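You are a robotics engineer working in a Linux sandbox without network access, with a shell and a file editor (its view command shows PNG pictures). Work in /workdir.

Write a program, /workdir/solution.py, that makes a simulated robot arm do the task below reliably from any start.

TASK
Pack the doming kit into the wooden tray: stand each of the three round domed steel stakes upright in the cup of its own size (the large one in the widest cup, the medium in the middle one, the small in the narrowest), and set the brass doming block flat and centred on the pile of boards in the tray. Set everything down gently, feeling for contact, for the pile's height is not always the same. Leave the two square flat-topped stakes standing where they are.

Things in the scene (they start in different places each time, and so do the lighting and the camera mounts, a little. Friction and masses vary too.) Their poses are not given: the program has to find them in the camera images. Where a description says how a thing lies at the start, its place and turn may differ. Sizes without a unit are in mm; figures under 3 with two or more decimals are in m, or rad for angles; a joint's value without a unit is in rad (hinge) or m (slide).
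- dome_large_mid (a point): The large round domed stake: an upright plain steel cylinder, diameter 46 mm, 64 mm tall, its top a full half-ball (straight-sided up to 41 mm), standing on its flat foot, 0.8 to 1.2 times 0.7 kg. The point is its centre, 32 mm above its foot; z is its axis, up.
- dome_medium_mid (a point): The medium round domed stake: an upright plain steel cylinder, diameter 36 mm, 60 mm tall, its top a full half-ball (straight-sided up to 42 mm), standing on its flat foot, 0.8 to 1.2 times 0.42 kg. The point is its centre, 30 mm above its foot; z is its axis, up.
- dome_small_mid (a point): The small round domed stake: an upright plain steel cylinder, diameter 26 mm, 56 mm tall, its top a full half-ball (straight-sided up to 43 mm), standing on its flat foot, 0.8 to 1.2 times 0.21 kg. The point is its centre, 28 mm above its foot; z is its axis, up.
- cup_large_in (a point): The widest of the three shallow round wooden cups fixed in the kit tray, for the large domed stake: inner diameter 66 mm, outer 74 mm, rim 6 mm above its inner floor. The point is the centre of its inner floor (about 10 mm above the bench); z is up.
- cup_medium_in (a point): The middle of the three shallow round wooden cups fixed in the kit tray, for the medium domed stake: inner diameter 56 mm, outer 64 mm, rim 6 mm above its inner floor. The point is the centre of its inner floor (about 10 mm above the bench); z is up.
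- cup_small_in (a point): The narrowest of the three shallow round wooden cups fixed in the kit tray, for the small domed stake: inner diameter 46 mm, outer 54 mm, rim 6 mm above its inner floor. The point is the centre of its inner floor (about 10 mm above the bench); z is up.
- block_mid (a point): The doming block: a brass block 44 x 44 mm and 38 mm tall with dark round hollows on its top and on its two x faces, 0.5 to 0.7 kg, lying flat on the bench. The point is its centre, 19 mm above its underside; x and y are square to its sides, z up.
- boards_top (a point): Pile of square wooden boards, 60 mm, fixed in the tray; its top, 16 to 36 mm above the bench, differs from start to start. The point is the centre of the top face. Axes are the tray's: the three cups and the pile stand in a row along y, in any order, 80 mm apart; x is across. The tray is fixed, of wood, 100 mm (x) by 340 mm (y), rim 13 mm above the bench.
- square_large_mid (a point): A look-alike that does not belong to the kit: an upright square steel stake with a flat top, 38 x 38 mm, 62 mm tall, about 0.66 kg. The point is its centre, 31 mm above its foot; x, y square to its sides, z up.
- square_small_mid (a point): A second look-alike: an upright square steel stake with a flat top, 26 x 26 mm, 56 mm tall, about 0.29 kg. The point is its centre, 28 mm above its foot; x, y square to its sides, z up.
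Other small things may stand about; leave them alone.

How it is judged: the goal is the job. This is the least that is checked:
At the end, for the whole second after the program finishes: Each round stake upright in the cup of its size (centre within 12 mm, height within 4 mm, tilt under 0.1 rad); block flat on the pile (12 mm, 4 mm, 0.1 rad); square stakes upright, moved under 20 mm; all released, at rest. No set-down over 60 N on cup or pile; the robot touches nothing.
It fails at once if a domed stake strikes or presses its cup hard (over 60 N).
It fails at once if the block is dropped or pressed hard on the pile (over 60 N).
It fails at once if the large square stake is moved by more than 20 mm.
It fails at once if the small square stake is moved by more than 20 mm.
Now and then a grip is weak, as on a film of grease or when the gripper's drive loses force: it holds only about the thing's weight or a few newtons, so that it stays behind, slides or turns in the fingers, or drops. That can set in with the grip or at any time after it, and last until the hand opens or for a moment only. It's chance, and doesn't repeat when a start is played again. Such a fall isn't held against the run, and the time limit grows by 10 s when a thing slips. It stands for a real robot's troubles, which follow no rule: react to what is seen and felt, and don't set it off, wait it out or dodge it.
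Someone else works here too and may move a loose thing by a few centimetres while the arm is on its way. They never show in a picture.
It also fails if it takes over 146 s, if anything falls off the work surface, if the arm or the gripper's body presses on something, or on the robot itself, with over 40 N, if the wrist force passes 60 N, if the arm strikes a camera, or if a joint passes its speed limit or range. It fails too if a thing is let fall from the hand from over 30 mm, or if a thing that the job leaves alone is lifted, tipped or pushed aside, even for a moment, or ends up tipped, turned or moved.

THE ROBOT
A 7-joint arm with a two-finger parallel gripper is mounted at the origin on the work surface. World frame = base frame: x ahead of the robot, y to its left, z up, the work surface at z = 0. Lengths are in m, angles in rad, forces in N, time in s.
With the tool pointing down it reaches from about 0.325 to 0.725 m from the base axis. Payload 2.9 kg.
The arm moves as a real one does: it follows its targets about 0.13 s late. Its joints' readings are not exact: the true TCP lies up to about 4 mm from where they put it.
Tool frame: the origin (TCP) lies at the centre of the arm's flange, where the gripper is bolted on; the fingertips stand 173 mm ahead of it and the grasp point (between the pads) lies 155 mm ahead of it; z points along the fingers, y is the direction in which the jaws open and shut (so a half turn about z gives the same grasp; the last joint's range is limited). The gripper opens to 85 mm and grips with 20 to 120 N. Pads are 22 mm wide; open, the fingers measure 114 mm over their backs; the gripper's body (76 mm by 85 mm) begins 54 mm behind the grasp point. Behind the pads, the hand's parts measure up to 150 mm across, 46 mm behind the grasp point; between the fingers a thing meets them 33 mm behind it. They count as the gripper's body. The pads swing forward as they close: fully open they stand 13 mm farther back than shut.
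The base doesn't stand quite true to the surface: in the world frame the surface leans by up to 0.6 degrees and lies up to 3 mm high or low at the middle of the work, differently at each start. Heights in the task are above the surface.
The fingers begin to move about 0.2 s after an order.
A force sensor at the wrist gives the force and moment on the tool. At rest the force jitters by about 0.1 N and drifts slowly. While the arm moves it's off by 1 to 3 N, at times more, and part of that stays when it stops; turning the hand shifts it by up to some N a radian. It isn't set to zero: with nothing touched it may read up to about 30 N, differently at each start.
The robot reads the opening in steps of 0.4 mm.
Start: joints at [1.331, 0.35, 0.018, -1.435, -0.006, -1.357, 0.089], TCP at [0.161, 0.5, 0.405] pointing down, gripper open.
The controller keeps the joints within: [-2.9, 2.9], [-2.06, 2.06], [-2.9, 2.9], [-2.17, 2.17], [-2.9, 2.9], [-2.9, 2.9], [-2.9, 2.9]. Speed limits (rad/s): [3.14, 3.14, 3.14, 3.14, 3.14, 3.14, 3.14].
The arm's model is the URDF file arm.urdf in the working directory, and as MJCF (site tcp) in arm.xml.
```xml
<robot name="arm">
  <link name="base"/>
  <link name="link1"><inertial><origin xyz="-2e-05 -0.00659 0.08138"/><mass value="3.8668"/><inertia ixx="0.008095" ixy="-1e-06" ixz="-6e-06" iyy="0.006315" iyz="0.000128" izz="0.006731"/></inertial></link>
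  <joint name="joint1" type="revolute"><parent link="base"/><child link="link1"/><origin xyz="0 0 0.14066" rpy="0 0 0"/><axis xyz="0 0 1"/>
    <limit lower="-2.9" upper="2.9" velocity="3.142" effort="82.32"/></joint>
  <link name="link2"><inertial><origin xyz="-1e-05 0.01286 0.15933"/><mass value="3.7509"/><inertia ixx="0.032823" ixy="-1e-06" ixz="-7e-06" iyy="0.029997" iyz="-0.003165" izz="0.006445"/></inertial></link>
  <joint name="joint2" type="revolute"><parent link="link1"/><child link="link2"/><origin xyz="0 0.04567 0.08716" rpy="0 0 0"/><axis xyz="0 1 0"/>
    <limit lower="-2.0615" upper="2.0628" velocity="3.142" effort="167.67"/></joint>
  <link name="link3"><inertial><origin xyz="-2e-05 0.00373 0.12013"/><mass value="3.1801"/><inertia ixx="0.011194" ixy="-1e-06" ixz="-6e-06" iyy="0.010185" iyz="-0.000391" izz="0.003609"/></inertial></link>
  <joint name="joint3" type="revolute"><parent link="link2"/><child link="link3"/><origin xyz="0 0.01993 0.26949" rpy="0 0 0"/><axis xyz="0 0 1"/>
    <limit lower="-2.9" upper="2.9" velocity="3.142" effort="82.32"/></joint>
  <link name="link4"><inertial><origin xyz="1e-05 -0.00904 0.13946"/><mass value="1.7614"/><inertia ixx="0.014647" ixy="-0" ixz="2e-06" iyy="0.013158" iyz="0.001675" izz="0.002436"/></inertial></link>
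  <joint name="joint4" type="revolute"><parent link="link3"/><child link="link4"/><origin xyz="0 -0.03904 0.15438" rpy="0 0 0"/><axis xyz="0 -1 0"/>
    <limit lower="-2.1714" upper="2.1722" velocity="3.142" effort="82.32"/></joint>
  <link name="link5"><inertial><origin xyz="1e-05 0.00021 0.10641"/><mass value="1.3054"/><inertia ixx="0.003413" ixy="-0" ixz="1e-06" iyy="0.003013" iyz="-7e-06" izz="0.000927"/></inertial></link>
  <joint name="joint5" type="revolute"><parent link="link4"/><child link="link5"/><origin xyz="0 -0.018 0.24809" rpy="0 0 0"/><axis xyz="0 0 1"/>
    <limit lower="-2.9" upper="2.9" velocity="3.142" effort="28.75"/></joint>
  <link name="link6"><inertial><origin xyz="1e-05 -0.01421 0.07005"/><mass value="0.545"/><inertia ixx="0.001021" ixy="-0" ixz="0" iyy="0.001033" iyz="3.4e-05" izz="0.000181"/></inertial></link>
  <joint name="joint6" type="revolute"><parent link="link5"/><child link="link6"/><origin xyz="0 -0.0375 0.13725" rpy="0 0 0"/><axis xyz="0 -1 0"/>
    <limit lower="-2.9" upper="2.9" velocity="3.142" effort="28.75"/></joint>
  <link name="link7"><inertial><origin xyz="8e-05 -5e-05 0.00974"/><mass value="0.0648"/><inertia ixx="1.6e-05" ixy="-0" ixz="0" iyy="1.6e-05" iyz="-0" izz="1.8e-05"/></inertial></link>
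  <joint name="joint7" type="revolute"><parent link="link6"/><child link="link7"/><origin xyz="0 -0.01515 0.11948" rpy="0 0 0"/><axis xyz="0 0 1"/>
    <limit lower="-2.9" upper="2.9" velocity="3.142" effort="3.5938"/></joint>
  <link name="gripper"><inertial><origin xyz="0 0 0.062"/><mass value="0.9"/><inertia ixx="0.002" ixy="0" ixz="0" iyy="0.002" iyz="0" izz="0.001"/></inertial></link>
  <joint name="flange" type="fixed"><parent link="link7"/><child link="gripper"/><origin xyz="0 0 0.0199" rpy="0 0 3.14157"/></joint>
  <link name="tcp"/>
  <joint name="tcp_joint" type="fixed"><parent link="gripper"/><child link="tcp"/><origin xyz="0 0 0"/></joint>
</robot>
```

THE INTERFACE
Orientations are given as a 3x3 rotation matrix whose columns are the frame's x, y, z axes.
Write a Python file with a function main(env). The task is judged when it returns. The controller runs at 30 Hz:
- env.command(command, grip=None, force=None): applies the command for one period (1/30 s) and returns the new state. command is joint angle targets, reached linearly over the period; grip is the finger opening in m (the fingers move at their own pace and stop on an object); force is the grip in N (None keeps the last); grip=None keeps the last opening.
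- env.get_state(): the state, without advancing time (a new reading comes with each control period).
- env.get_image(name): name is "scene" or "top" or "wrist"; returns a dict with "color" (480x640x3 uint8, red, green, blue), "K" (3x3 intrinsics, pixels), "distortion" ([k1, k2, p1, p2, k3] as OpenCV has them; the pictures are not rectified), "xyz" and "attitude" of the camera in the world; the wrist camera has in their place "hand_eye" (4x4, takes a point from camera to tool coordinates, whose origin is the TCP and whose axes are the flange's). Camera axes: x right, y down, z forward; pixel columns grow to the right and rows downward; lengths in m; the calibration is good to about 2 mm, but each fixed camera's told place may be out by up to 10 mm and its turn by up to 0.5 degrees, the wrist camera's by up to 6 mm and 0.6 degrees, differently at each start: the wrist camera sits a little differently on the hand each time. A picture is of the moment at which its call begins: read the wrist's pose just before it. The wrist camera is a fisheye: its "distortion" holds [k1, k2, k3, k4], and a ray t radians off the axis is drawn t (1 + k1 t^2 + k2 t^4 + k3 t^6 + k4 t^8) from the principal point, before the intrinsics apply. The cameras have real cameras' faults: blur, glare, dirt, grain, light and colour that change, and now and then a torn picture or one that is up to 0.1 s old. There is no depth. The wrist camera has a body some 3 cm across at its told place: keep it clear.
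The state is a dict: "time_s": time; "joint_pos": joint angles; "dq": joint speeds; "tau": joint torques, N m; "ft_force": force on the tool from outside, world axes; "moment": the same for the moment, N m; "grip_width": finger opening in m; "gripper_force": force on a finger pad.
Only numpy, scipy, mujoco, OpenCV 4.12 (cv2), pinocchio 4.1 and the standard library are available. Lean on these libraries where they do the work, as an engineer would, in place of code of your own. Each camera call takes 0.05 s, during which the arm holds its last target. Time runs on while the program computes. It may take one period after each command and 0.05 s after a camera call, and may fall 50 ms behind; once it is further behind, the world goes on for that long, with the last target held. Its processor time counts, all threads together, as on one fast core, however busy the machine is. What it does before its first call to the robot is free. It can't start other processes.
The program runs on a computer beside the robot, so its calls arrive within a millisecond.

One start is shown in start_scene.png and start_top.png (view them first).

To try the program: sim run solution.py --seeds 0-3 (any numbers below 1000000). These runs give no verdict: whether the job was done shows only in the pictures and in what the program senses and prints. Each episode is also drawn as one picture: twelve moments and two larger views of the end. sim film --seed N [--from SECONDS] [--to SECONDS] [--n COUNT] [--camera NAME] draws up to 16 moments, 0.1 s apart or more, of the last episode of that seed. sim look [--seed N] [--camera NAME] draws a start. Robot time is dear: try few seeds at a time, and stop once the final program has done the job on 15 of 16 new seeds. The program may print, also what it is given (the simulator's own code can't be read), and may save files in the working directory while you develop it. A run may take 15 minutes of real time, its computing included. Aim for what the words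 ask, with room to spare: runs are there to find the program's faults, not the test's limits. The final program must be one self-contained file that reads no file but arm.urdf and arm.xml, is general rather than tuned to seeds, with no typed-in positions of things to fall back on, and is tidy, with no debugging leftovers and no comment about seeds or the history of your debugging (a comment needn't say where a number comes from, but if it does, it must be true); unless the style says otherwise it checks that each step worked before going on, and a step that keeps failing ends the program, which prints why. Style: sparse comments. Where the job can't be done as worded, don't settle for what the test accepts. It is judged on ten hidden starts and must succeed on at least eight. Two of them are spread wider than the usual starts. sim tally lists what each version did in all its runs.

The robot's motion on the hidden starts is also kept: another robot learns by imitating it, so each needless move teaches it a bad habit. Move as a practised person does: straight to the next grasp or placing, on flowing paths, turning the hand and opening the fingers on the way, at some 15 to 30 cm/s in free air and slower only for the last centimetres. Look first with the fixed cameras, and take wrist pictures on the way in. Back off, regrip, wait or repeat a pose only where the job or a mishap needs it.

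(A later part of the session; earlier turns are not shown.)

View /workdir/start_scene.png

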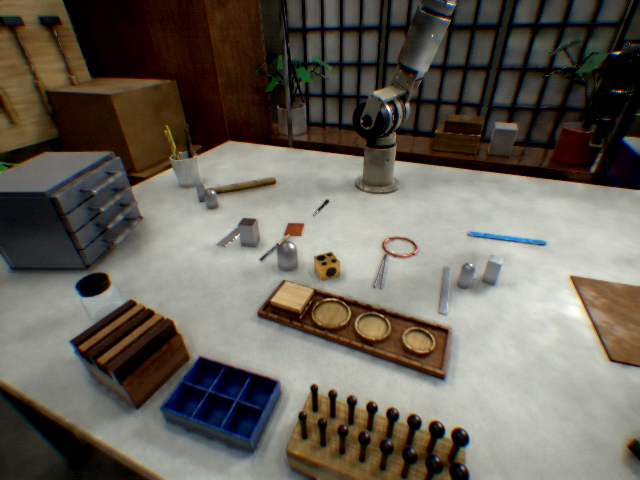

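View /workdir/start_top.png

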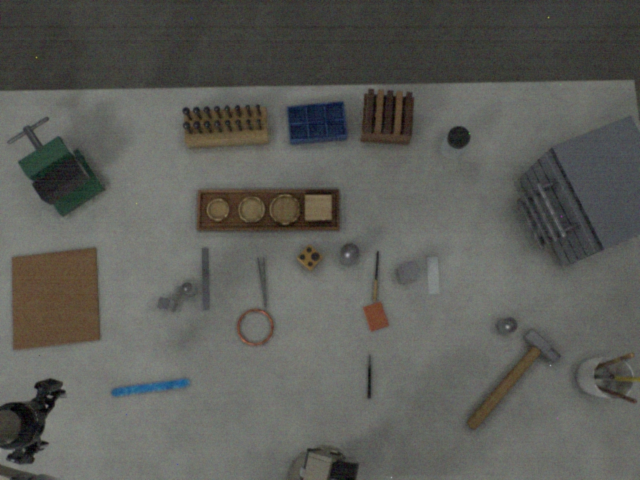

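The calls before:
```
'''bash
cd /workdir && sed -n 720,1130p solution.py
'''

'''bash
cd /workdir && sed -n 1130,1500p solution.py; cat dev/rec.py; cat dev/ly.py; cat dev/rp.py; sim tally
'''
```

```text
                    self.refine(scene, thing, 0.3, (2,))
                    return True
        return False

    def find_anywhere(self, top, scene, thing):
        cells = grid(np.arange(0.1, FARTHEST + 0.04, 0.004), np.arange(-0.62, 0.62, 0.004))
        return self.best_spot((top, scene), thing, cells)[1][:2]

    def shows_hollows(self, view):
        """Whether the block's upper face has a hollow in each quarter, as only its top has."""
        grey = cv2.GaussianBlur(np.float32(view.color[..., 0]), (0, 0), 0.8)
        quarters = box(0.021, 0.021, self.block.height, 0)[::2]
        cross = np.vstack([np.zeros(3), 0.013 * np.eye(3)[:2], -0.013 * np.eye(3)[:2]]) + self.block.height * UP
        hollows, brass = (sample(grey, view.project(self.place(points, self.pose(self.block)))[None])
                          for points in (quarters, cross))
        return np.sort(hollows[0])[2] < 0.85 * np.median(brass)

    def obstacles(self, without=None):
        """Points on the upper parts of the known things and of the tray."""
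        pile = border(PILE_SIDE, PILE_SIDE, self.x[self.PILE]) + [0, self.slot[self.block], 0]
        points = [self.place(np.vstack([border(*TRAY_SIZE), pile]), self.tray)]
        for thing in self.things:
            if thing is not without and thing.domed:
                points.append(self.body(thing)[::5])
            elif thing is not without:
                rims = np.vstack([border(thing.width, thing.width, z * thing.height) for z in (0.5, 1)])
                points.append(self.place(rims, self.pose(thing)))
        return np.vstack(points)

    def halos(self, without):
        """Points round the things that someone may yet move."""
        rings = [ring(thing.width / 2 + 0.025, thing.height - 0.008, 18) + self.foot(thing)
                 for thing in self.kit if thing is not without and not thing.packed]
        return np.vstack(rings + [np.zeros((0, 3))])

    def free_spots(self, thing, near, room):
        """The nearest spots of bare bench with the given room round the thing, or else the roomiest."""
        spots = near + disc(0.24, 0.015)
        reach = np.linalg.norm(spots, axis=1)
        spots = spots[(reach > 0.42) & (reach < 0.68) & (spots[:, 0] > 0.25) & ~self.over_tray(spots, 0.04)]
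        tall = np.vstack([self.obstacles(thing), self.clutter[self.clutter[:, 2] > 0.04]])
        lack = np.maximum(thing.width / 2 + room - cKDTree(tall[:, :2]).query(spots)[0], 0)
        lack += np.maximum(thing.width / 2 + 0.008 - self.litter.query(spots)[0], 0)
        return spots[np.argsort(20 * lack + np.linalg.norm(spots - near, axis=1))]


def arch(start, end, count, rising=True):
    """A curve that leaves straight up and arrives straight down, turning the hand on the way."""
    u = np.linspace(0, 1, count)[:, None]
    poses = start + u * u * (3 - 2 * u) * (end - start)
    across = np.linalg.norm(end[:2] - start[:2])
    handle = min(0.02 + 0.16 * across, 0.5 * across, 0.07)
    if rising:
        first = start[:3] + (handle + 0.6 * max(end[2] - start[2], 0)) * UP
    else:
        first = start[:3] + (end - start)[:3] * [0.35, 0.35, 0.2]
    second = end[:3] + (handle + 0.6 * max(start[2] - end[2], 0)) * UP
    poses[:, :3] = (1 - u) ** 3 * start[:3] + 3 * u * (1 - u) * ((1 - u) * first + u * second) + u ** 3 * end[:3]
    # Swing round the base where the straight way would pass too near it.
    radial = poses[:, :2] / np.linalg.norm(poses[:, :2], axis=1, keepdims=True)
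    lack = min(0.39, np.hypot(*start[:2]), np.hypot(*end[:2])) - np.linalg.norm(poses[:, :2], axis=1).min()
    poses[:, :2] += radial * max(lack, 0) * 1.2 * np.sin(np.pi * u) ** 2
    return poses


class Path:
    """Poses by arc length, with the highest speed at each that still allows braking for what follows."""

    METRIC = np.array([1, 1, 1, 0.18, 0.25])

    def __init__(self, poses, last_speed=CRUISE, end_speed=0.0):
        poses = np.array(poses)
        along = np.r_[0, np.cumsum(np.linalg.norm(np.diff(poses, axis=0) * self.METRIC, axis=1) + 1e-7)]
        self.length = along[-1]
        self.s = np.linspace(0, self.length, int(self.length / 0.003) + 3)
        self.poses = np.array([np.interp(self.s, along, column) for column in poses.T]).T
        ds = self.s[1]
        bend = np.linalg.norm(np.diff(self.poses[:, :3], 2, axis=0), axis=1) / ds ** 2
        cruise = CAREFUL if np.abs(poses[:, 4]).max() > 0.1 else CRUISE
        self.limit = np.minimum(cruise, np.sqrt(1.0 / (np.r_[0, bend, 0] + 1e-3)))
        self.limit = np.minimum(self.limit, np.where(self.s > self.length - 0.02, last_speed, cruise))
        self.limit[-1] = end_speed
        for k in range(len(self.s) - 2, -1, -1):
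            self.limit[k] = min(self.limit[k], np.sqrt(self.limit[k + 1] ** 2 + 2 * ACCELERATION * ds))

    def at(self, s):
        return np.array([np.interp(s, self.s, column) for column in self.poses.T])

    def speed(self, s):
        return np.sqrt(np.interp(s, self.s, self.limit ** 2))


class Arm:
    def __init__(self, env):
        self.model = pin.buildModelFromUrdf(os.path.join(os.path.dirname(os.path.abspath(__file__)), "arm.urdf"))
        self.data = self.model.createData()
        self.tcp = self.model.getFrameId("tcp")
        self.env = env
        self.state = env.get_state()
        self.q = np.array(self.state["joint_pos"])
        self.pose = np.r_[0, 0, 0, self.q[0] - self.q[6], 0]
        self.pose = self.actual()
        self.velocity = np.zeros(5)
        self.grip = FULL_OPENING
        self.squeezes = deque([0.0], 3)

    @property
    def time(self):
        return self.state["time_s"]

    @property
    def opening(self):
        return self.state["grip_width"]

    @property
    def force(self):
        return np.array(self.state["ft_force"])

    @property
    def grips_firmly(self):
        return max(self.squeezes) > 0.4 * GRIP_FORCE

    def tool(self, q=None):
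        pin.framesForwardKinematics(self.model, self.data, np.array(self.state["joint_pos"] if q is None else q))
        return self.data.oMf[self.tcp].copy()

    def actual(self):
        tool = self.tool()
        R = tool.rotation
        yaw = self.pose[3] + wrap(np.arctan2(R[0, 1], -R[1, 1]) - self.pose[3])
        return np.r_[tool.translation + GRASP_POINT * R[:, 2], yaw, np.arctan2(-R[2, 0], -R[2, 2])]

    def solve(self, pose, q):
        """Joint angles for the pose and the error left; the spare freedom keeps the elbow up."""
        R = attitude(pose)
        limit = self.model.upperPositionLimit - 0.04
        for _ in range(3):
            tool = self.tool(q)
            error = np.r_[pose[:3] - GRASP_POINT * R[:, 2] - tool.translation, pin.log3(R @ tool.rotation.T)]
            J = pin.computeFrameJacobian(self.model, self.data, q, self.tcp, pin.LOCAL_WORLD_ALIGNED)
            inverse = J.T @ np.linalg.inv(J @ J.T + 1e-5 * np.eye(6))
            ease = -0.05 * q * [0, 0, 1, 0, 0, 0, 0]
            q = np.clip(q + (inverse @ (error - J @ ease) + ease).clip(-0.3, 0.3), -limit, limit)
        return q, np.linalg.norm(error)

    def can_reach(self, pose):
        """Whether the arm can go to a tilted pose and stand upright again without flipping its wrist."""
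        upright = np.r_[pose[:2], LOOKOUT, pose[3], 0]
        poses = Path(np.vstack([arch(raised(self.pose, 0.03), raised(pose, 0.04), 30), pose, upright])).poses[::2]
        q = self.q
        for pose in poses:
            last, (q, error) = q, self.solve(pose, q)
            if error > 0.002 or q[5] > -0.12 or np.abs(q - last).max() > 0.006 * 2.4 / CAREFUL:
                return False
        return True

    def step(self, pose=None, dt=PERIOD):
        self.velocity = np.zeros(5) if pose is None else (pose - self.pose) / dt
        if pose is not None:
            self.pose = pose
            change = self.solve(pose, self.q)[0] - self.q
            self.q = self.q + change / max(1.0, np.abs(change).max() / (2.7 * PERIOD))
        self.state = self.env.command(self.q, grip=self.grip, force=GRIP_FORCE)
        self.squeezes.append(self.state["gripper_force"])

    def brake(self):
        velocity = self.velocity
        for share in np.linspace(1, 0, int(np.linalg.norm(velocity * Path.METRIC) / (2.0 * PERIOD)) + 2)[1:]:
            self.step(self.pose + share * velocity * PERIOD)

    def settle(self, ticks=6):
        for _ in range(ticks):
            self.step()

    def look(self, name):
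        if name == "wrist":
            state = self.env.get_state()
            picture = self.env.get_image(name)
            q = np.array(state["joint_pos"])
            J = pin.computeFrameJacobian(self.model, self.data, q, self.tcp, pin.LOCAL)
            twist = pin.SE3(np.array(picture["hand_eye"])).actInv(pin.Motion(J @ state["dq"]))
            view = View(name, picture, self.tool(q), twist.vector, state["grip_width"])
        else:
            view = View(name, self.env.get_image(name))
        self.state = self.env.get_state()
        return view

    def follow(self, path, goal=None, watch=None, look=None, hold=None):
        """Run along the path, bending it towards goal() as that changes. Returns the length left after a bump.

        With the length still to go, watch(left) may end the move by returning True, and look(left) names
        what to do with a wrist picture. hold(lag) is a length short of the end that is not yet to be passed.
        """
        s = speed = 0.0
        offset, drift = np.zeros(5), np.zeros(5)
        owed, pictured = 0.0, -1.0
        began, calm = self.time, self.force
        while True:
            left = path.length - s
            wanted = goal() - path.poses[-1] if goal else np.zeros(5)
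            lag = np.linalg.norm((wanted - offset) * Path.METRIC)
            if left <= 0 and lag < 0.001:
                return None
            use = look(left) if look and self.time - pictured > 0.22 else None
            # The target stands still during a picture: run half of that time ahead, and catch up after.
            dt = PERIOD + owed + (SHUTTER / 2 if use else 0)
            owed = SHUTTER / 2 if use else 0
            allowed = max(path.speed(s + speed * dt), 0.012)
            short = hold(lag) if hold else 0
            if short:
                allowed = min(allowed, np.sqrt(2 * ACCELERATION * max(left - short - speed * dt, 0)))
            speed = np.clip(allowed, speed - 2.5 * ACCELERATION * dt, speed + ACCELERATION * dt)
            s = min(s + speed * dt, path.length)
            push = 64 * (wanted - offset) - 16 * drift
            drift += push / max(1.0, np.linalg.norm(push * Path.METRIC)) * dt
            offset += drift * dt
            self.step(path.at(s) + offset, dt)
            settling = self.time - began < 0.35
            if not settling and np.linalg.norm(self.force - calm) > BUMP_FORCE:
                stop = self.actual()
                if (self.pose - stop)[:3] @ (self.force - calm) < 0:
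                    self.step(stop)
                self.step()
                return np.linalg.norm((path.poses[-1] + offset - stop)[:3])
            calm += (self.force - calm) * (0.5 if settling else 0.1)
            if watch and watch(path.length - s):
                self.brake()
                return None
            if use:
                pictured = self.time
                use(self.look("wrist"))


@dataclass
class Hold:
    """How a thing sits in the hand: its hull and the point to be set down, in the tool frame."""
    thing: Thing
    cloud: np.ndarray
    foot: np.ndarray
    tilt: float
    opening: float
    origin: np.ndarray
    offset: float = None
    slide: float = 0.0
    weak: bool = False

    def shift(self):
        offset = self.offset if self.offset and abs(self.offset) > 0.003 else 0.0
        return np.array([offset, 0.0, self.slide])

    def pose_over(self, spot, yaw):
        pose = np.r_[0, 0, 0, yaw, self.tilt]
        pose[:3] = spot - attitude(pose) @ (self.foot + self.shift() - GRASP_POINT * UP)
        return pose

    def inspect(self, view):
        """The first picture shows how far off centre the thing is held, the later ones whether it slides."""
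        part = Part(carried(view.tool, self.cloud), channel=self.thing.channel, polarity=0, count=64)
        if self.offset is None:
            shifts = np.arange(-0.009, 0.0091, 0.0005)[:, None] * [1, 0, 0]
            score = view.match(part, shifts @ view.tool.rotation.T)
            self.offset = shifts[score.argmax(), 0] if score.max() > 0.25 else 0.0
        else:
            slides = np.arange(-0.003, 0.032, 0.001)
            score = view.match(part, lifted(np.tile([self.offset, 0], (len(slides), 1)), slides) @ view.tool.rotation.T)
            if score.max() > max(0.25, score[np.abs(slides - self.slide) < 0.0035].max() + 0.1):
                self.slide, self.weak = slides[score.argmax()], True
        view.paint(view.hidden, carried(view.tool, self.cloud + self.shift()), HAND, 6)


class Packer:
    def __init__(self, env):
        self.arm, self.world = Arm(env), None
        self.home = self.arm.pose
        self.clear_height = 0.0
        self.unchecked = None
        self.mishaps = Counter()

    def glance(self):
        return self.world.mask(self.arm.look("wrist"))

    def survey(self):
        def still(name):
            view, second = self.arm.look(name), self.arm.look(name)
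            view.color = cv2.addWeighted(view.color, 0.5, second.color, 0.5, 0)
            return view

        for _ in range(4):
            self.world = world = World()
            top, scene = still("top"), still("scene")
            if world.find_tray(top, scene) and world.find_things(top, scene):
                break
        else:
            raise Failure("the fixed cameras do not show the tray and the whole kit")
        world.find_clutter(top, scene)
        if not any(world.calibrate_wrist(self.arm.look("wrist")) for _ in range(4)):
            raise Failure("the wrist camera does not show the finger pads")

    def crowding(self, poses, opening, without):
        """A cost that grows as the hand nears other things; the clutter map is the less certain."""
        known, guessed = (gaps(np.array(poses), hand_boxes(opening), points).min(1)
                          for points in (self.world.obstacles(without), self.world.clutter))
        return 12 * np.maximum(1 - known / 0.02, 0) ** 2 + 1.5 * np.clip(1 - guessed / 0.015, 0, 1.5) ** 2

    @staticmethod
    def yaw_choices(xy, base, step):
        yaws = wrap(base) + step * np.arange(-round(2 * np.pi / step), round(2 * np.pi / step))
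        return yaws[np.abs(yaws - np.arctan2(xy[1], xy[0])) < 2.6]

    def grasp_pose(self, thing, yaw, tilt):
        world = self.world
        pose = world.pose(thing)
        if thing.lying or not thing.domed:
            yaw += wrap(pose[3] - yaw, np.pi if thing.lying else np.pi / 2)
        if not thing.lying:
            return np.r_[world.foot(thing) + thing.grasp_height * UP, yaw, 0]
        # Reach as far past the stake's axis as the bench below and the dome behind allow.
        r = thing.width / 2
        lowest = 0.004 + thing.spare + PAD_WIDTH / 2 * abs(np.sin(tilt))
        back = fingertip(thing.width) - GRASP_POINT + (lowest - r) / np.cos(tilt)
        point = world.place(np.array([(0.021 if tilt else 0.025) - thing.height / 2, 0, r]), pose)
        return np.r_[point - max(back, 0.009) * attitude([0, 0, 0, yaw, tilt])[:, 2], yaw, tilt]

    def seat_choices(self, thing):
        seat = self.world.seat(thing)
        yaws = self.yaw_choices(seat, self.world.tray[3], np.pi / 12 if thing.domed else np.pi / 2)
        poses = [np.r_[seat + thing.grasp_height * UP, yaw, 0] for yaw in yaws]
        return yaws, self.crowding(poses, thing.width + RELEASE_GAP, thing)

    def choose_grasp(self, thing):
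        """The yaw and tilt that keep the hand clear with the least turning, and what they cost."""
        if thing.lying:
            return self.choose_lying_grasp(thing)
        now, pose = self.arm.pose[3], self.world.pose(thing)
        yaws = self.yaw_choices(pose, *((now, np.pi / 12) if thing.domed else (pose[3], np.pi / 2)))
        later, later_cost = self.seat_choices(thing)
        cost = self.crowding([self.grasp_pose(thing, yaw, 0) for yaw in yaws], thing.opening, thing)
        cost += 0.6 * np.abs(yaws - now) + (later_cost + 0.5 * np.abs(later - yaws[:, None])).min(1)
        return yaws[cost.argmin()], 0.0, cost.min()

    def choose_lying_grasp(self, thing):
        """Lean over the dome, so that a quarter turn stands the stake up; failing that, take it from above."""
        pose = self.world.pose(thing)
        boxes = hand_boxes(thing.width + RELEASE_GAP)[1:]
        options = []
        for yaw, (lean, extra) in itertools.product(self.yaw_choices(pose, pose[3], np.pi),
                                                    ((0.79, 0), (0.55, 0.5), (1.0, 1.0), (0.0, 4.0))):
            tilt = lean * np.cos(yaw - pose[3])
            tilts = (tilt, tilt - np.sign(tilt) * np.pi / 2)
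            if min(underside(boxes, t).min() for t in tilts) > -0.012:
                cost = self.crowding([self.grasp_pose(thing, yaw, tilt)], thing.opening, thing)[0]
                options.append((cost + extra + 0.3 * abs(yaw - self.arm.pose[3]), yaw, tilt))
        for cost, yaw, tilt in sorted(options):
            if cost < 16 and self.arm.can_reach(self.grasp_pose(thing, yaw, tilt)):
                return yaw, tilt, cost
        raise Failure(f"the {thing.name} has fallen where the hand cannot take it")

    def next_thing(self):
        def effort(thing):
            return np.linalg.norm(self.world.xy(thing) - self.arm.pose[:2]) + 0.05 * self.choose_grasp(thing)[2]

        return min((thing for thing in self.world.kit if not thing.packed), key=effort)

    def route(self, end, rise, drop, boxes, target, held=None):
        """Up by rise, over, and down by drop, as low as leaves room to everything on the way."""
        world, start = self.world, self.arm.pose
        points = np.vstack([world.obstacles(held), world.halos(target), world.clutter[world.clutter[:, 2] > 0.03]])
        for up, down in sorted(itertools.product((0, 0.02, 0.04, 0.065), repeat=2), key=sum):
            ends = raised(start, rise + up), raised(end, drop + down)
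            room = gaps(arch(*ends, 24, rise + up > 0), boxes, points)
            if (room.min(0) > np.minimum(0.02, room[[0, -1]].min(0).clip(0.006) - 0.002)).all():
                break
        return np.vstack([start, arch(*ends, 200, rise + up > 0), end])

    def rise(self):
        return max(self.clear_height - self.arm.pose[2], 0.0)

    def check_last(self, view):
        """Look at the thing just released; a second doubtful picture makes it a mishap."""
        thing, doubts = self.unchecked
        if not self.world.in_view(view, thing) or self.world.confirm(view, thing):
            self.unchecked = None
        elif doubts:
            raise Mishap(thing, "not seated after release")
        else:
            self.unchecked = thing, 1

    def approach(self, thing):
        arm, world = self.arm, self.world
        yaw, tilt, _ = self.choose_grasp(thing)
        end = self.grasp_pose(thing, yaw, tilt)
        above = world.body(thing)[:, 2].max() + 0.018 + fingertip(thing.opening) - GRASP_POINT - end[2]
        rise, start_height = self.rise(), arm.actual()[2]
        path = Path(self.route(end, rise, above, hand_boxes(thing.opening), thing), 0.05 if thing.lying else 0.1)
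        world.loosen(thing.index, 0.002)
        sure, misses, trouble = False, 0, None

        def check(view):
            nonlocal trouble
            try:
                self.check_last(world.mask(view))
            except Mishap as mishap:
                trouble = mishap

        def aim(view):
            nonlocal yaw, sure, misses, trouble
            seen, moved = world.track(world.mask(view), thing)
            sure = seen and not moved and np.linalg.norm(world.xy(thing) - arm.actual()[:2]) < 0.05
            misses = 0 if seen else misses + 1
            for other in world.things:
                near = other is not thing and np.linalg.norm(world.xy(other) - world.xy(thing)) < 0.13
```

```text
                near = other is not thing and np.linalg.norm(world.xy(other) - world.xy(thing)) < 0.13
                if near and not other.packed and world.in_view(view, other):
                    moved |= world.track(view, other, 0.4)[1]
            if moved and not thing.lying:
                cost = self.crowding([self.grasp_pose(thing, yaw, tilt)], thing.opening, thing)[0]
                yaw = self.choose_grasp(thing)[0] if cost > 1.0 else yaw
            if misses > 5:
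                trouble = Mishap(thing, "not where it was")

        def look(left):
            if self.unchecked and arm.actual()[2] > start_height + 0.012:
                return check
            x, _, z = carried(arm.tool().inverse(), world.foot(thing) + 0.03 * UP)
            clear_of_fingers = x - 0.078 > -0.56 * (z - 0.03) or left < above + 0.01
            return aim if left < above + 0.16 and clear_of_fingers and (left > above - 0.025 or not sure) else None

        def watch(left):
            if path.length - left > rise + 0.01:
                arm.grip = thing.opening
            return trouble is not None

        bump = arm.follow(path, lambda: self.grasp_pose(thing, yaw, tilt), watch, look,
                          lambda lag: 0 if sure and lag < 0.005 else above)
        self.clear_height = end[2] + above
        if trouble:
            raise trouble
        if bump:
            thing.spare += 0.003 * (thing.lying and bump < 0.01)
            raise Mishap(thing, "the hand touched something on its way in")

    def grasp(self, thing):
        arm, world = self.arm, self.world
        # Not ordered shut, so that fingers which lose the thing do not ride up and press on its dome.
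        arm.grip = thing.width - 0.009
        widths, calm = [arm.opening], arm.force
        while len(widths) < 50 and (widths[0] - widths[-1] < 0.003 or widths[-3:][0] - widths[-1] > 0.0005):
            arm.step()
            widths.append(arm.opening)
            # Closing pads swing forward and drag sideways: give way to what they meet.
            push = arm.force - calm
            if np.linalg.norm(push) > 1.7 * BUMP_FORCE:
                arm.step(arm.pose + np.r_[0.003 * push / np.linalg.norm(push), 0, 0])
        if not -0.0045 < arm.opening - thing.width < 0.002:
            raise Mishap(thing, f"the fingers closed to {arm.opening * 1000:.0f} mm")
        tilt = arm.pose[4]
        upending = thing.lying and abs(tilt) > 0.1
        foot = world.place(np.array([-thing.height / 2, 0, thing.width / 2]) * upending, world.pose(thing))
        into_hand = arm.tool().inverse()
        cloud, foot = carried(into_hand, world.body(thing)), carried(into_hand, foot)
        return Hold(thing, cloud - [0, cloud[:, 1].mean(), 0], foot * [1, 0, 1], tilt - upending * np.sign(tilt) * np.pi / 2,
                    arm.opening, world.foot(thing), weak=not arm.grips_firmly)

    def feel_grip(self, hold):
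        """Returns whether the thing has left the fingers."""
        hold.weak |= not self.arm.grips_firmly
        return self.arm.opening < hold.opening - 0.003

    def dropped(self, hold):
        self.clear_height = self.arm.pose[2]
        return Mishap(hold.thing, "slipped out of the fingers")

    def carry(self, hold, spot, yaw, rise, to_seat):
        """Bring the thing to just above spot(). Returns False if the way to its seat had to be given up."""
        arm, world, thing = self.arm, self.world, hold.thing
        start_height, given_up, pictures = arm.actual()[2], False, 0

        def goal():
            return raised(hold.pose_over(spot(), yaw), 0.014 if hold.weak or thing.lying else 0.008)

        if np.linalg.norm(goal()[:2] - arm.pose[:2]) < 0.012 and not thing.lying:
            if arm.pose[2] < goal()[2] and hold.weak:
                return True
            path = Path([arm.pose, goal()], end_speed=CREEP)
        else:
            boxes = hand_boxes(thing.width, hold.cloud + hold.shift())
            path = Path(self.route(goal(), rise, 0.018 if to_seat else 0.006, boxes, thing, thing), end_speed=CREEP)

        def inspect(view):
            nonlocal pictures
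            pictures += 1
            hold.inspect(world.mask(view, thing))

        def aim(view):
            inspect(view)
            world.track_tray(view)

        def look(left):
            if thing.lying or left < 0.008:
                return None
            if hold.offset is None or (pictures < 2 and arm.actual()[2] > start_height + 0.008) or hold.weak:
                return aim if to_seat and pictures > 1 else inspect
            return aim if to_seat and left < 0.16 else None

        def watch(left):
            nonlocal given_up
            gone = self.feel_grip(hold)
            failing = not arm.grips_firmly or hold.slide > 0.01 or path.length - left < 0.07
            given_up = to_seat and hold.weak and failing and left > 0.14
            return gone or given_up

        bump = arm.follow(path, goal, watch, look)
        if self.feel_grip(hold):
            raise self.dropped(hold)
        if bump:
            arm.follow(Path([arm.pose, raised(arm.pose, 0.003 if bump < 0.03 else 0.03)]))
            return bump < 0.03
        return not given_up

    def set_down(self, hold, spot, yaw):
        """Creep down until the load comes off the wrist, and let go."""
        arm, world, thing = self.arm, self.world, hold.thing
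        lowest = hold.pose_over(spot, yaw)[2] - hold.slide - (0.004 if hold.weak else 0.02)
        forces = [arm.force[2]]
        while forces[-1] - np.median(forces) < 7 * thing.mass + 3 and arm.pose[2] > lowest:
            arm.step(raised(arm.pose, -CREEP * PERIOD))
            forces.append(arm.force[2])
            if self.feel_grip(hold):
                raise self.dropped(hold)
        arm.step(raised(arm.pose, arm.actual()[2] - arm.pose[2]))
        tool = arm.tool()
        foot = carried(tool, hold.foot + hold.shift())
        heading = arm.pose[3]
        thing.lying = thing.lying and abs(hold.tilt) < 0.1
        if thing.lying:
            heading += np.pi * (hold.cloud[-1, 0] < hold.foot[0])
        world.relocate(thing, np.r_[foot[:2], spot[2] - world.bench(spot[:2]), heading], (0.003, 0.003, 0.001, 0.1))
        self.clear_height = world.body(thing)[:, 2].max() + 0.026
        self.open_fingers(thing)

    def open_fingers(self, thing):
        arm = self.arm
        arm.grip = thing.width + RELEASE_GAP
        began = arm.time
        while arm.opening < thing.width + 0.008:
            arm.step()
            if arm.time - began > 2.5:
                raise Failure("the fingers do not open")

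    def put_aside(self, hold):
        """Set the thing on the bench: back where it stood if it has barely left, else on a free spot."""
        arm, world, thing = self.arm, self.world, hold.thing
        yaw, rise = arm.pose[3], 0.0
        if thing.lying:
            spot, yaw = self.choose_standing_place(hold)
            rise = 0.03
        elif np.linalg.norm(arm.pose[:2] - hold.origin[:2]) < 0.01:
            spot = hold.origin
        else:
            xy = world.free_spots(thing, arm.pose[:2], 0.04)[0]
            spot = lifted(xy, world.bench(xy))
            yaws = self.yaw_choices(xy, yaw, np.pi / 12)
            cost = self.crowding([hold.pose_over(spot, y) for y in yaws], thing.width + RELEASE_GAP, thing)
            yaw = yaws[np.argmin(cost + np.abs(yaws - yaw))]
        if not any(self.carry(hold, lambda: spot, yaw, rise, False) for _ in range(2)):
            raise Failure(f"the way is blocked with the {thing.name} in the hand")
        self.set_down(hold, spot, yaw)

    def choose_standing_place(self, hold):
        """A spot and yaw for a stake that was lying; if it is to lie again, then across the arm's reach."""
        arm, world, thing = self.arm, self.world, hold.thing
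        options = []
        for xy in world.free_spots(thing, arm.pose[:2], 0.06)[:40:4]:
            spot = lifted(xy, world.bench(xy))
            bearing = np.arctan2(xy[1], xy[0])
            yaws = self.yaw_choices(xy, bearing + np.pi / 2, np.pi / 8 if abs(hold.tilt) > 0.1 else np.pi)
            cost = self.crowding([hold.pose_over(spot, yaw) for yaw in yaws], thing.width + RELEASE_GAP, thing)
            cost += 0.5 * np.abs(yaws - arm.pose[3]) + 0.02 * len(options) / len(yaws)
            options += [(c, spot, yaw) for c, yaw in zip(cost, yaws)]
        for cost, spot, yaw in sorted(options, key=lambda option: option[0])[:60]:
            if cost < 12 and arm.can_reach(hold.pose_over(spot, yaw)):
                return spot, yaw
        raise Failure(f"no place to stand the {thing.name} up")

    def pack(self, thing):
        """One go at the thing: from wherever it is to its seat, or to its feet if it is lying."""
        arm, world = self.arm, self.world
        self.approach(thing)
        while True:
            hold = self.grasp(thing)
            if hold.weak:
                self.open_fingers(thing)
            elif thing.lying:
                return self.put_aside(hold)
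            else:
                yaws, cost = self.seat_choices(thing)
                yaw = yaws[np.argmin(cost + 0.5 * np.abs(yaws - arm.pose[3]))]
                world.loosen(world.TRAY, 0.003)
                if self.carry(hold, lambda: world.seat(thing), yaw, 0.032, True):
                    self.set_down(hold, world.seat(thing), yaw)
                    thing.packed, self.unchecked = True, (thing, 0)
                    return
                self.put_aside(hold)
            self.note(Mishap(thing, "the grip was weak or the way blocked; taking it again"))
            self.realign(thing)

    def realign(self, thing):
        """With the open fingers still round the thing, centre them on it for another grasp."""
        arm, world = self.arm, self.world
        arm.settle(3)
        seen, moved = world.track(self.glance(), thing)
        pose = self.grasp_pose(thing, *arm.pose[3:])
        if not seen or moved or np.linalg.norm(pose[:2] - arm.pose[:2]) > 0.009:
            raise Mishap(thing, "not between the fingers")
        if np.linalg.norm((pose - arm.pose) * Path.METRIC) > 0.002:
            arm.follow(Path([arm.pose, pose], 0.06))

    def hover(self, xy, height=LOOKOUT):
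        arm = self.arm
        xy = xy * np.clip(np.hypot(*xy), 0.4, 0.7) / np.hypot(*xy)
        bearing = np.arctan2(xy[1], xy[0])
        end = np.r_[xy, max(height, self.clear_height), np.clip(arm.pose[3], bearing - 2.6, bearing + 2.6), 0]
        rise = max(self.rise(), LOOKOUT - 0.04 - arm.pose[2])
        if arm.follow(Path(np.vstack([arm.pose, arch(raised(arm.pose, rise), end, 100, rise > 0)]))):
            raise Failure("the hand struck something while rising clear")
        arm.settle()

    def find_again(self, thing):
        """Rise, and look for the thing below; if it is not there, wherever the fixed cameras point."""
        arm, world = self.arm, self.world
        thing.packed, self.unchecked = False, None
        arm.grip = max(arm.grip, thing.width + RELEASE_GAP)
        if arm.pose[2] < LOOKOUT - 0.03 or abs(arm.pose[4]) > 0.1:
            self.hover(arm.pose[:2])
        centre, last, misses = arm.pose[:2], np.inf, 0
        while misses < 4 and arm.time < DEADLINE:
            wrist, fixed = self.glance(), [arm.look("top"), arm.look("scene")]
            if world.find_near(wrist, *fixed, thing, centre):
                centre = world.xy(thing)
                if not thing.lying or np.linalg.norm(centre - last) < 0.003:
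                    break
                last = centre
                if np.linalg.norm(centre - arm.pose[:2]) < 0.1:
                    continue
            else:
                misses += 1
                if misses == 3:
                    self.hover(self.home[:2], self.home[2])
                    fixed = [arm.look("top"), arm.look("scene")]
                centre = world.find_anywhere(*fixed, thing)
            self.hover(centre - 0.03 * attitude(arm.pose)[:2, 0])
        else:
            raise Failure(f"the {thing.name} is not to be found at rest")
        if thing is world.block and not any(world.shows_hollows(self.glance()) for _ in range(3)):
            raise Failure("the block has tumbled off its underside, and this program cannot right it")
        thing.packed = world.is_seated(thing)

    def finish(self):
        """Lift the hand clear and make sure that everything is in its place."""
        arm, world = self.arm, self.world
        if self.rise() > 0:
            arm.follow(Path([arm.pose, raised(arm.pose, self.rise() + 0.03)]))
        doubtful = list(world.kit)
        for name in ("wrist", "scene", "top") * 2:
            if doubtful:
                view = world.mask(arm.look(name))
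                doubtful = [t for t in doubtful if not (world.in_view(view, t) and world.confirm(view, t))]
        for thing in doubtful:
            self.hover(world.seat(thing)[:2], LOOKOUT - 0.02)
            if not any(world.confirm(self.glance(), thing) for _ in range(2)):
                raise Mishap(thing, "not seen in its place at the end")

    def note(self, mishap):
        print(f"{self.arm.time:.1f} s, {mishap}")
        self.mishaps[mishap.thing] += 1
        if self.mishaps[mishap.thing] > MAX_MISHAPS:
            raise Failure(f"too many mishaps with the {mishap.thing.name}")

    def run(self):
        self.survey()
        thing = None
        while self.arm.time < DEADLINE:
            try:
                if all(thing.packed for thing in self.world.kit):
                    return self.finish()
                if thing is None or thing.packed:
                    thing = self.next_thing()
                self.pack(thing)
            except Mishap as mishap:
                self.note(mishap)
                thing = mishap.thing
                self.find_again(thing)
        raise Failure("out of time")


def main(env):
    try:
        Packer(env).run()
        print("The kit is packed.")
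    except Failure as reason:
        print(f"Stopped: {reason}.")
import pickle, zlib, sys, traceback, os, time, numpy as np
import importlib.util
spec=importlib.util.spec_from_file_location('solution','/workdir/solution.py'); S=importlib.util.module_from_spec(spec); sys.modules['solution']=S; spec.loader.exec_module(S)
np.set_printoptions(precision=1,suppress=True,linewidth=200)
CFG=eval(open('/workdir/dev/cfg.txt').read())
class Rec:
    def __init__(s,env): s.env=env; s.log=[]; s.t=0; s.open_until=-1; s.drops=list(CFG.get('drops',[])); s.held=None; s.n=0
    def command(s,q,grip=None,force=None):
        if s.held is not None and s.drops and s.n==s.drops[0][0] and s.t-s.held>s.drops[0][1]:
            s.open_until=s.t+s.drops.pop(0)[2]; s.w=s.last['grip_width']+.006; print('   TEST DROP at %.2f'%s.t)
        r=s.env.command(q,grip=s.w if s.t<s.open_until else grip,force=force); s.log.append(('c',q.copy(),grip,r)); s.t=r['time_s']; s.last=r
        if s.t<s.open_until+.3: r=dict(r,grip_width=min(r['grip_width'],s.w-.006) if s.t<s.open_until+.02 else s.w-.012)
        if s.held is None and r['gripper_force']>30: s.held=s.t; s.n+=1
        if r['gripper_force']<1: s.held=None
        return r
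    def get_state(s):
        r=s.env.get_state(); s.log.append(('s',r)); s.t=r['time_s']; return r
    def get_image(s,n):
        r=s.env.get_image(n); s.log.append(('i',n,r)); return r
R=None
def spy(cls,name,fmt):
    f=getattr(cls,name)
    def g(self,*a,**k):
        r=f(self,*a,**k); m=fmt(self,r,*a)
        if m: print('  %.2f %s %s'%(R.t,name,m))
        return r
    setattr(cls,name,g)
Q=[0]; SC=[]
spy(S.World,'constraints',lambda w,r,v,p,*a:Q.append(r[2]))
spy(S.World,'search',lambda w,r,*a:SC.append(round(float(r[0]),2)))
def sc():
    x=SC[:]; SC.clear(); return x
V=CFG.get('v',1)
spy(S.World,'track',lambda w,r,v,t,*a:(lambda x:(V>1 or r[1] or (not r[0] and not a)) and f'{t.name} {bool(r[0])} {r[1]} {x} q{Q[-1]:.2f} {w.foot(t)*1000}')(sc()))
spy(S.World,'track_tray',lambda w,r,v:(V>1 or not r) and f'{r} {w.tray*1000} {np.array(Q[-5:])*100}')
spy(S.World,'confirm',lambda w,r,v,t:f'{v.name} {t.name} {r} {sc()} q{Q[-6]:.2f} off {(w.xy(t)-w.seat(t)[:2])*1000}')
spy(S.World,'best_spot',lambda w,r,vs,t,c,*a:f'{t.name} {len(vs)} {len(c)} {r[0]:.2f} {r[1]*1000} lying {r[2]}')
spy(S.World,'find_near',lambda w,r,a,b,b2,t,c:f'{r} q {np.array(Q[-2:])*100} {w.pose(t)*1000}')
spy(S.World,'shows_hollows',lambda w,r,*a:str(r))
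spy(S.Hold,'inspect',lambda h,r,v:(V>1 or h.weak) and f'{h.offset*1000:.1f} {h.slide*1000:.0f} {h.weak}')
spy(S.Packer,'grasp',lambda p,r,t:f'{t.name} {r.opening*1000:.1f} foot {r.foot*1000} yaw {p.arm.pose[3]:.2f} tilt {p.arm.pose[4]:.2f} crowd {p.crowding([p.arm.pose],t.opening,t)} gap {S.gaps(p.arm.pose[None],S.hand_boxes(t.opening),p.world.obstacles(t)).min()*1000:.0f}')
spy(S.Packer,'set_down',lambda p,r,h,spot,yaw:f'err {(p.arm.actual()-h.pose_over(spot,yaw))[:3]*1000} inhand {h.shift()*1000} yaw {yaw:.2f} crowd {p.crowding([p.arm.pose],h.thing.width+.022,h.thing)}')
spy(S.Arm,'follow',lambda a,r,*x:r and f'BUMP {r}')
spy(S.Packer,'choose_lying_grasp',lambda p,r,t:str(np.array(r)*100))
TIP=dict(CFG.get('tip',{}))
carry0=S.Packer.carry
def carry(p,hold,spot,yaw,rise,to_seat):
    t=hold.thing
    if to_seat and t.name[:3] in TIP:
        d=TIP.pop(t.name[:3]); w=p.world; xy=w.free_spots(t,p.arm.pose[:2],.07)[0]; sp=S.lifted(xy,w.bench(xy)+.7*t.width/2+.002)
        b=np.arctan2(xy[1],xy[0]); hold.tilt=np.sign(d)*(.62 if t.width<.03 else .85); y=b+abs(d)
        end=hold.pose_over(sp,y); print('   TEST TIP',t.name,xy*1000,'reach',p.arm.can_reach(end))
        p.arm.follow(S.Path(p.route(end,.04,.02,S.hand_boxes(t.width,hold.cloud),t,t))); p.arm.settle(); p.arm.grip=.085; p.arm.settle(20)
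        p.clear_height=.12; raise S.Mishap(t,'TEST tipped')
    return carry0(p,hold,spot,yaw,rise,to_seat)
S.Packer.carry=carry
def main(env):
    global R
    R=r=Rec(env)
    try: S.main(r)
    except Exception: print(traceback.format_exc())
    finally:
        i=zlib.crc32(r.log[0][1]['ft_force'].tobytes())
        for e in r.log:
            if e[0]=='i': e[2]['color']=S.cv2.imencode('.jpg',e[2]['color'],[1,96,S.cv2.IMWRITE_JPEG_SAMPLING_FACTOR,S.cv2.IMWRITE_JPEG_SAMPLING_FACTOR_444])[1]
        pickle.dump(r.log,open(f'/workdir/data/cap{i}.pkl','wb')); print('ID',i)
import sys; sys.path.insert(0,'dev')
from rp import *
np.set_printoptions(precision=2)
def triples(r,t0,t1):
    env=Env(r); p=Packer(env); p.survey(); w=p.world; buf=[]
    for v,st in views(env,p.arm):
        if v.name=='wrist':
            w.mask(v)
            if st['gripper_force']<20: w.loosen(22,.002); w.track_tray(v)
        buf.append(v)
        if v.name=='scene' and t0<st['time_s']<t1: yield p,w,buf[-3:],st
if __name__=='__main__':
  out=[]
  for r,k,t0,t1,c in ((12,1,16,21,(.6,.02)),(13,0,7,11,(.47,.03)),(13,0,19,21,(.526,-.07)),(13,0,28,31,(.485,.025))):
    for p,w,vs,st in triples(r,t0,t1):
        t=w.kit[k]; cells=np.array(c)+square(.06,.003); o='%d %.1f'%(r,st['time_s'])
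        for v in vs:
            w.aim(v); sc,y=w.score_map([v],t,cells,np.ones(cells.shape[:2],bool),True); xy=cells.reshape(-1,2)[sc.argmax()]
            o+=' | %s %.2f %s %.2f ch%d'%(v.name,sc.max(),(xy*1000).round(),y.flat[sc.argmax()],w.changed(vs[1:],xy[None,None])[0,0])
            if v.name!='top':
                Z=3 if v.tool else 5; a=cv2.resize((255*(v.color[...,::-1]/np.percentile(v.color,97)).clip(0,1)).astype('u1'),None,fx=Z,fy=Z,interpolation=2)
                uv=v.trace(w.part(v,t,np.r_[xy,0,y.flat[sc.argmax()]],True))[1]
                for u in uv: cv2.circle(a,tuple(np.int32((u+.5)*Z)),1,(0,0,255),-1)
                m=np.int32(uv.mean(0)*Z); out.append(a[m[1]-150:m[1]+150,m[0]-150:m[0]+150])
        print(o)
  out+= [out[0]*0]*(-len(out)%6)
  cv2.imwrite('pics/z.png',np.vstack([np.hstack(out[i:i+6]) for i in range(0,len(out),6)]))
# replay: per picture, the tray as measured by that picture alone (camera calibration held at the start's)
import sys,pickle,copy; sys.path.insert(0,'.')
from solution import *
np.set_printoptions(precision=1,suppress=True,linewidth=200)
class Env:
    def __init__(s,r):
        s.log=pickle.load(open(f'data/r{r}.pkl','rb')); s.ims=[]
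        for e in s.log:
            if e[0]=='i': s.ims.append((e[1],e[2],st))
            else: st=e[-1]
        s.k=0
    def get_state(s): return s.ims[min(s.k,len(s.ims)-1)][2]
    def get_image(s,n): s.k+=1; assert s.ims[s.k-1][0]==n; return s.ims[s.k-1][1]
def views(env,arm):
    while env.k<len(env.ims):
        n,_,st=env.ims[env.k]; yield arm.look(n),st
if __name__=='__main__':
  for r in sys.argv[1:]:
    env=Env(r); p=Packer(env); p.survey(); w=p.world; x0=w.x.copy(); print('seed',r,'tray',w.tray*1000,'bench',w.x[18:21]*1000,'he',w.x[12:18]*1000,'q0',(env.log[0][1]['joint_pos']-[1.331, 0.35, 0.018, -1.435, -0.006, -1.357, 0.089])*1000)
    for v,st in views(env,p.arm):
        if v.name!='wrist' or st['time_s']>30: continue
        G=v.tool.translation+.155*v.tool.rotation[:,2]
        if not w.over_tray(G[:2],.08): continue
        w.x=x0.copy(); w.P=np.eye(len(x0))*1e-12; i=np.arange(22,26); w.P[i,i]=[1e-4,1e-4,1e-4,1e-3]; tw=v.twist; v.twist=tw*0
        w.mask(v); v.paint(v.hidden,carried(v.tool,box(.045,.045,.14,.19)),1,3)
        sh=np.vstack([lifted(disc(.016,.002),z) for z in(-.006,-.003,0,.003,.006)]); sc=sum(v.match(q,sh) for q in w.tray_parts())
        ok=w.fit(v,w.tray_parts,(4,3,2,2),guess=(22,sh[sc.argmax()]),least=.35)
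        print('%.2f'%st['time_s'],ok,'G',(G*1000).round(),'v',(v.R@tw[:3]*1000).round(),'d',(w.tray-x0[22:26])*1000,'sd',np.sqrt(np.diag(w.P))[22:25]*1000)
version 1, dev/cap.py: 4 runs, on seeds 0-3; peak wrist force 1 N, highest fall 0 mm, largest shift of a thing to be left alone 0 mm
version 2, dev/cap.py: 16 runs, on seeds 4-19; peak wrist force 1 N, highest fall 0 mm, largest shift of a thing to be left alone 0 mm
version 3, dev/rec.py: 4 runs, on seeds 1-4; peak wrist force 11 N, highest fall 0 mm, largest shift of a thing to be left alone 0 mm
version 4, dev/rec.py: 6 runs, on seeds 6-9; peak wrist force 61 N, highest fall 52 mm, largest shift of a thing to be left alone 0 mm
version 5, dev/rec.py: 2 runs, on seeds 10-11; peak wrist force 16 N, highest fall 3 mm, largest shift of a thing to be left alone 0 mm
version 6, dev/rec.py: 3 runs, on seeds 11-13; peak wrist force 20 N, highest fall 78 mm, largest shift of a thing to be left alone 188 mm
The program as it stands hasn't run.
```

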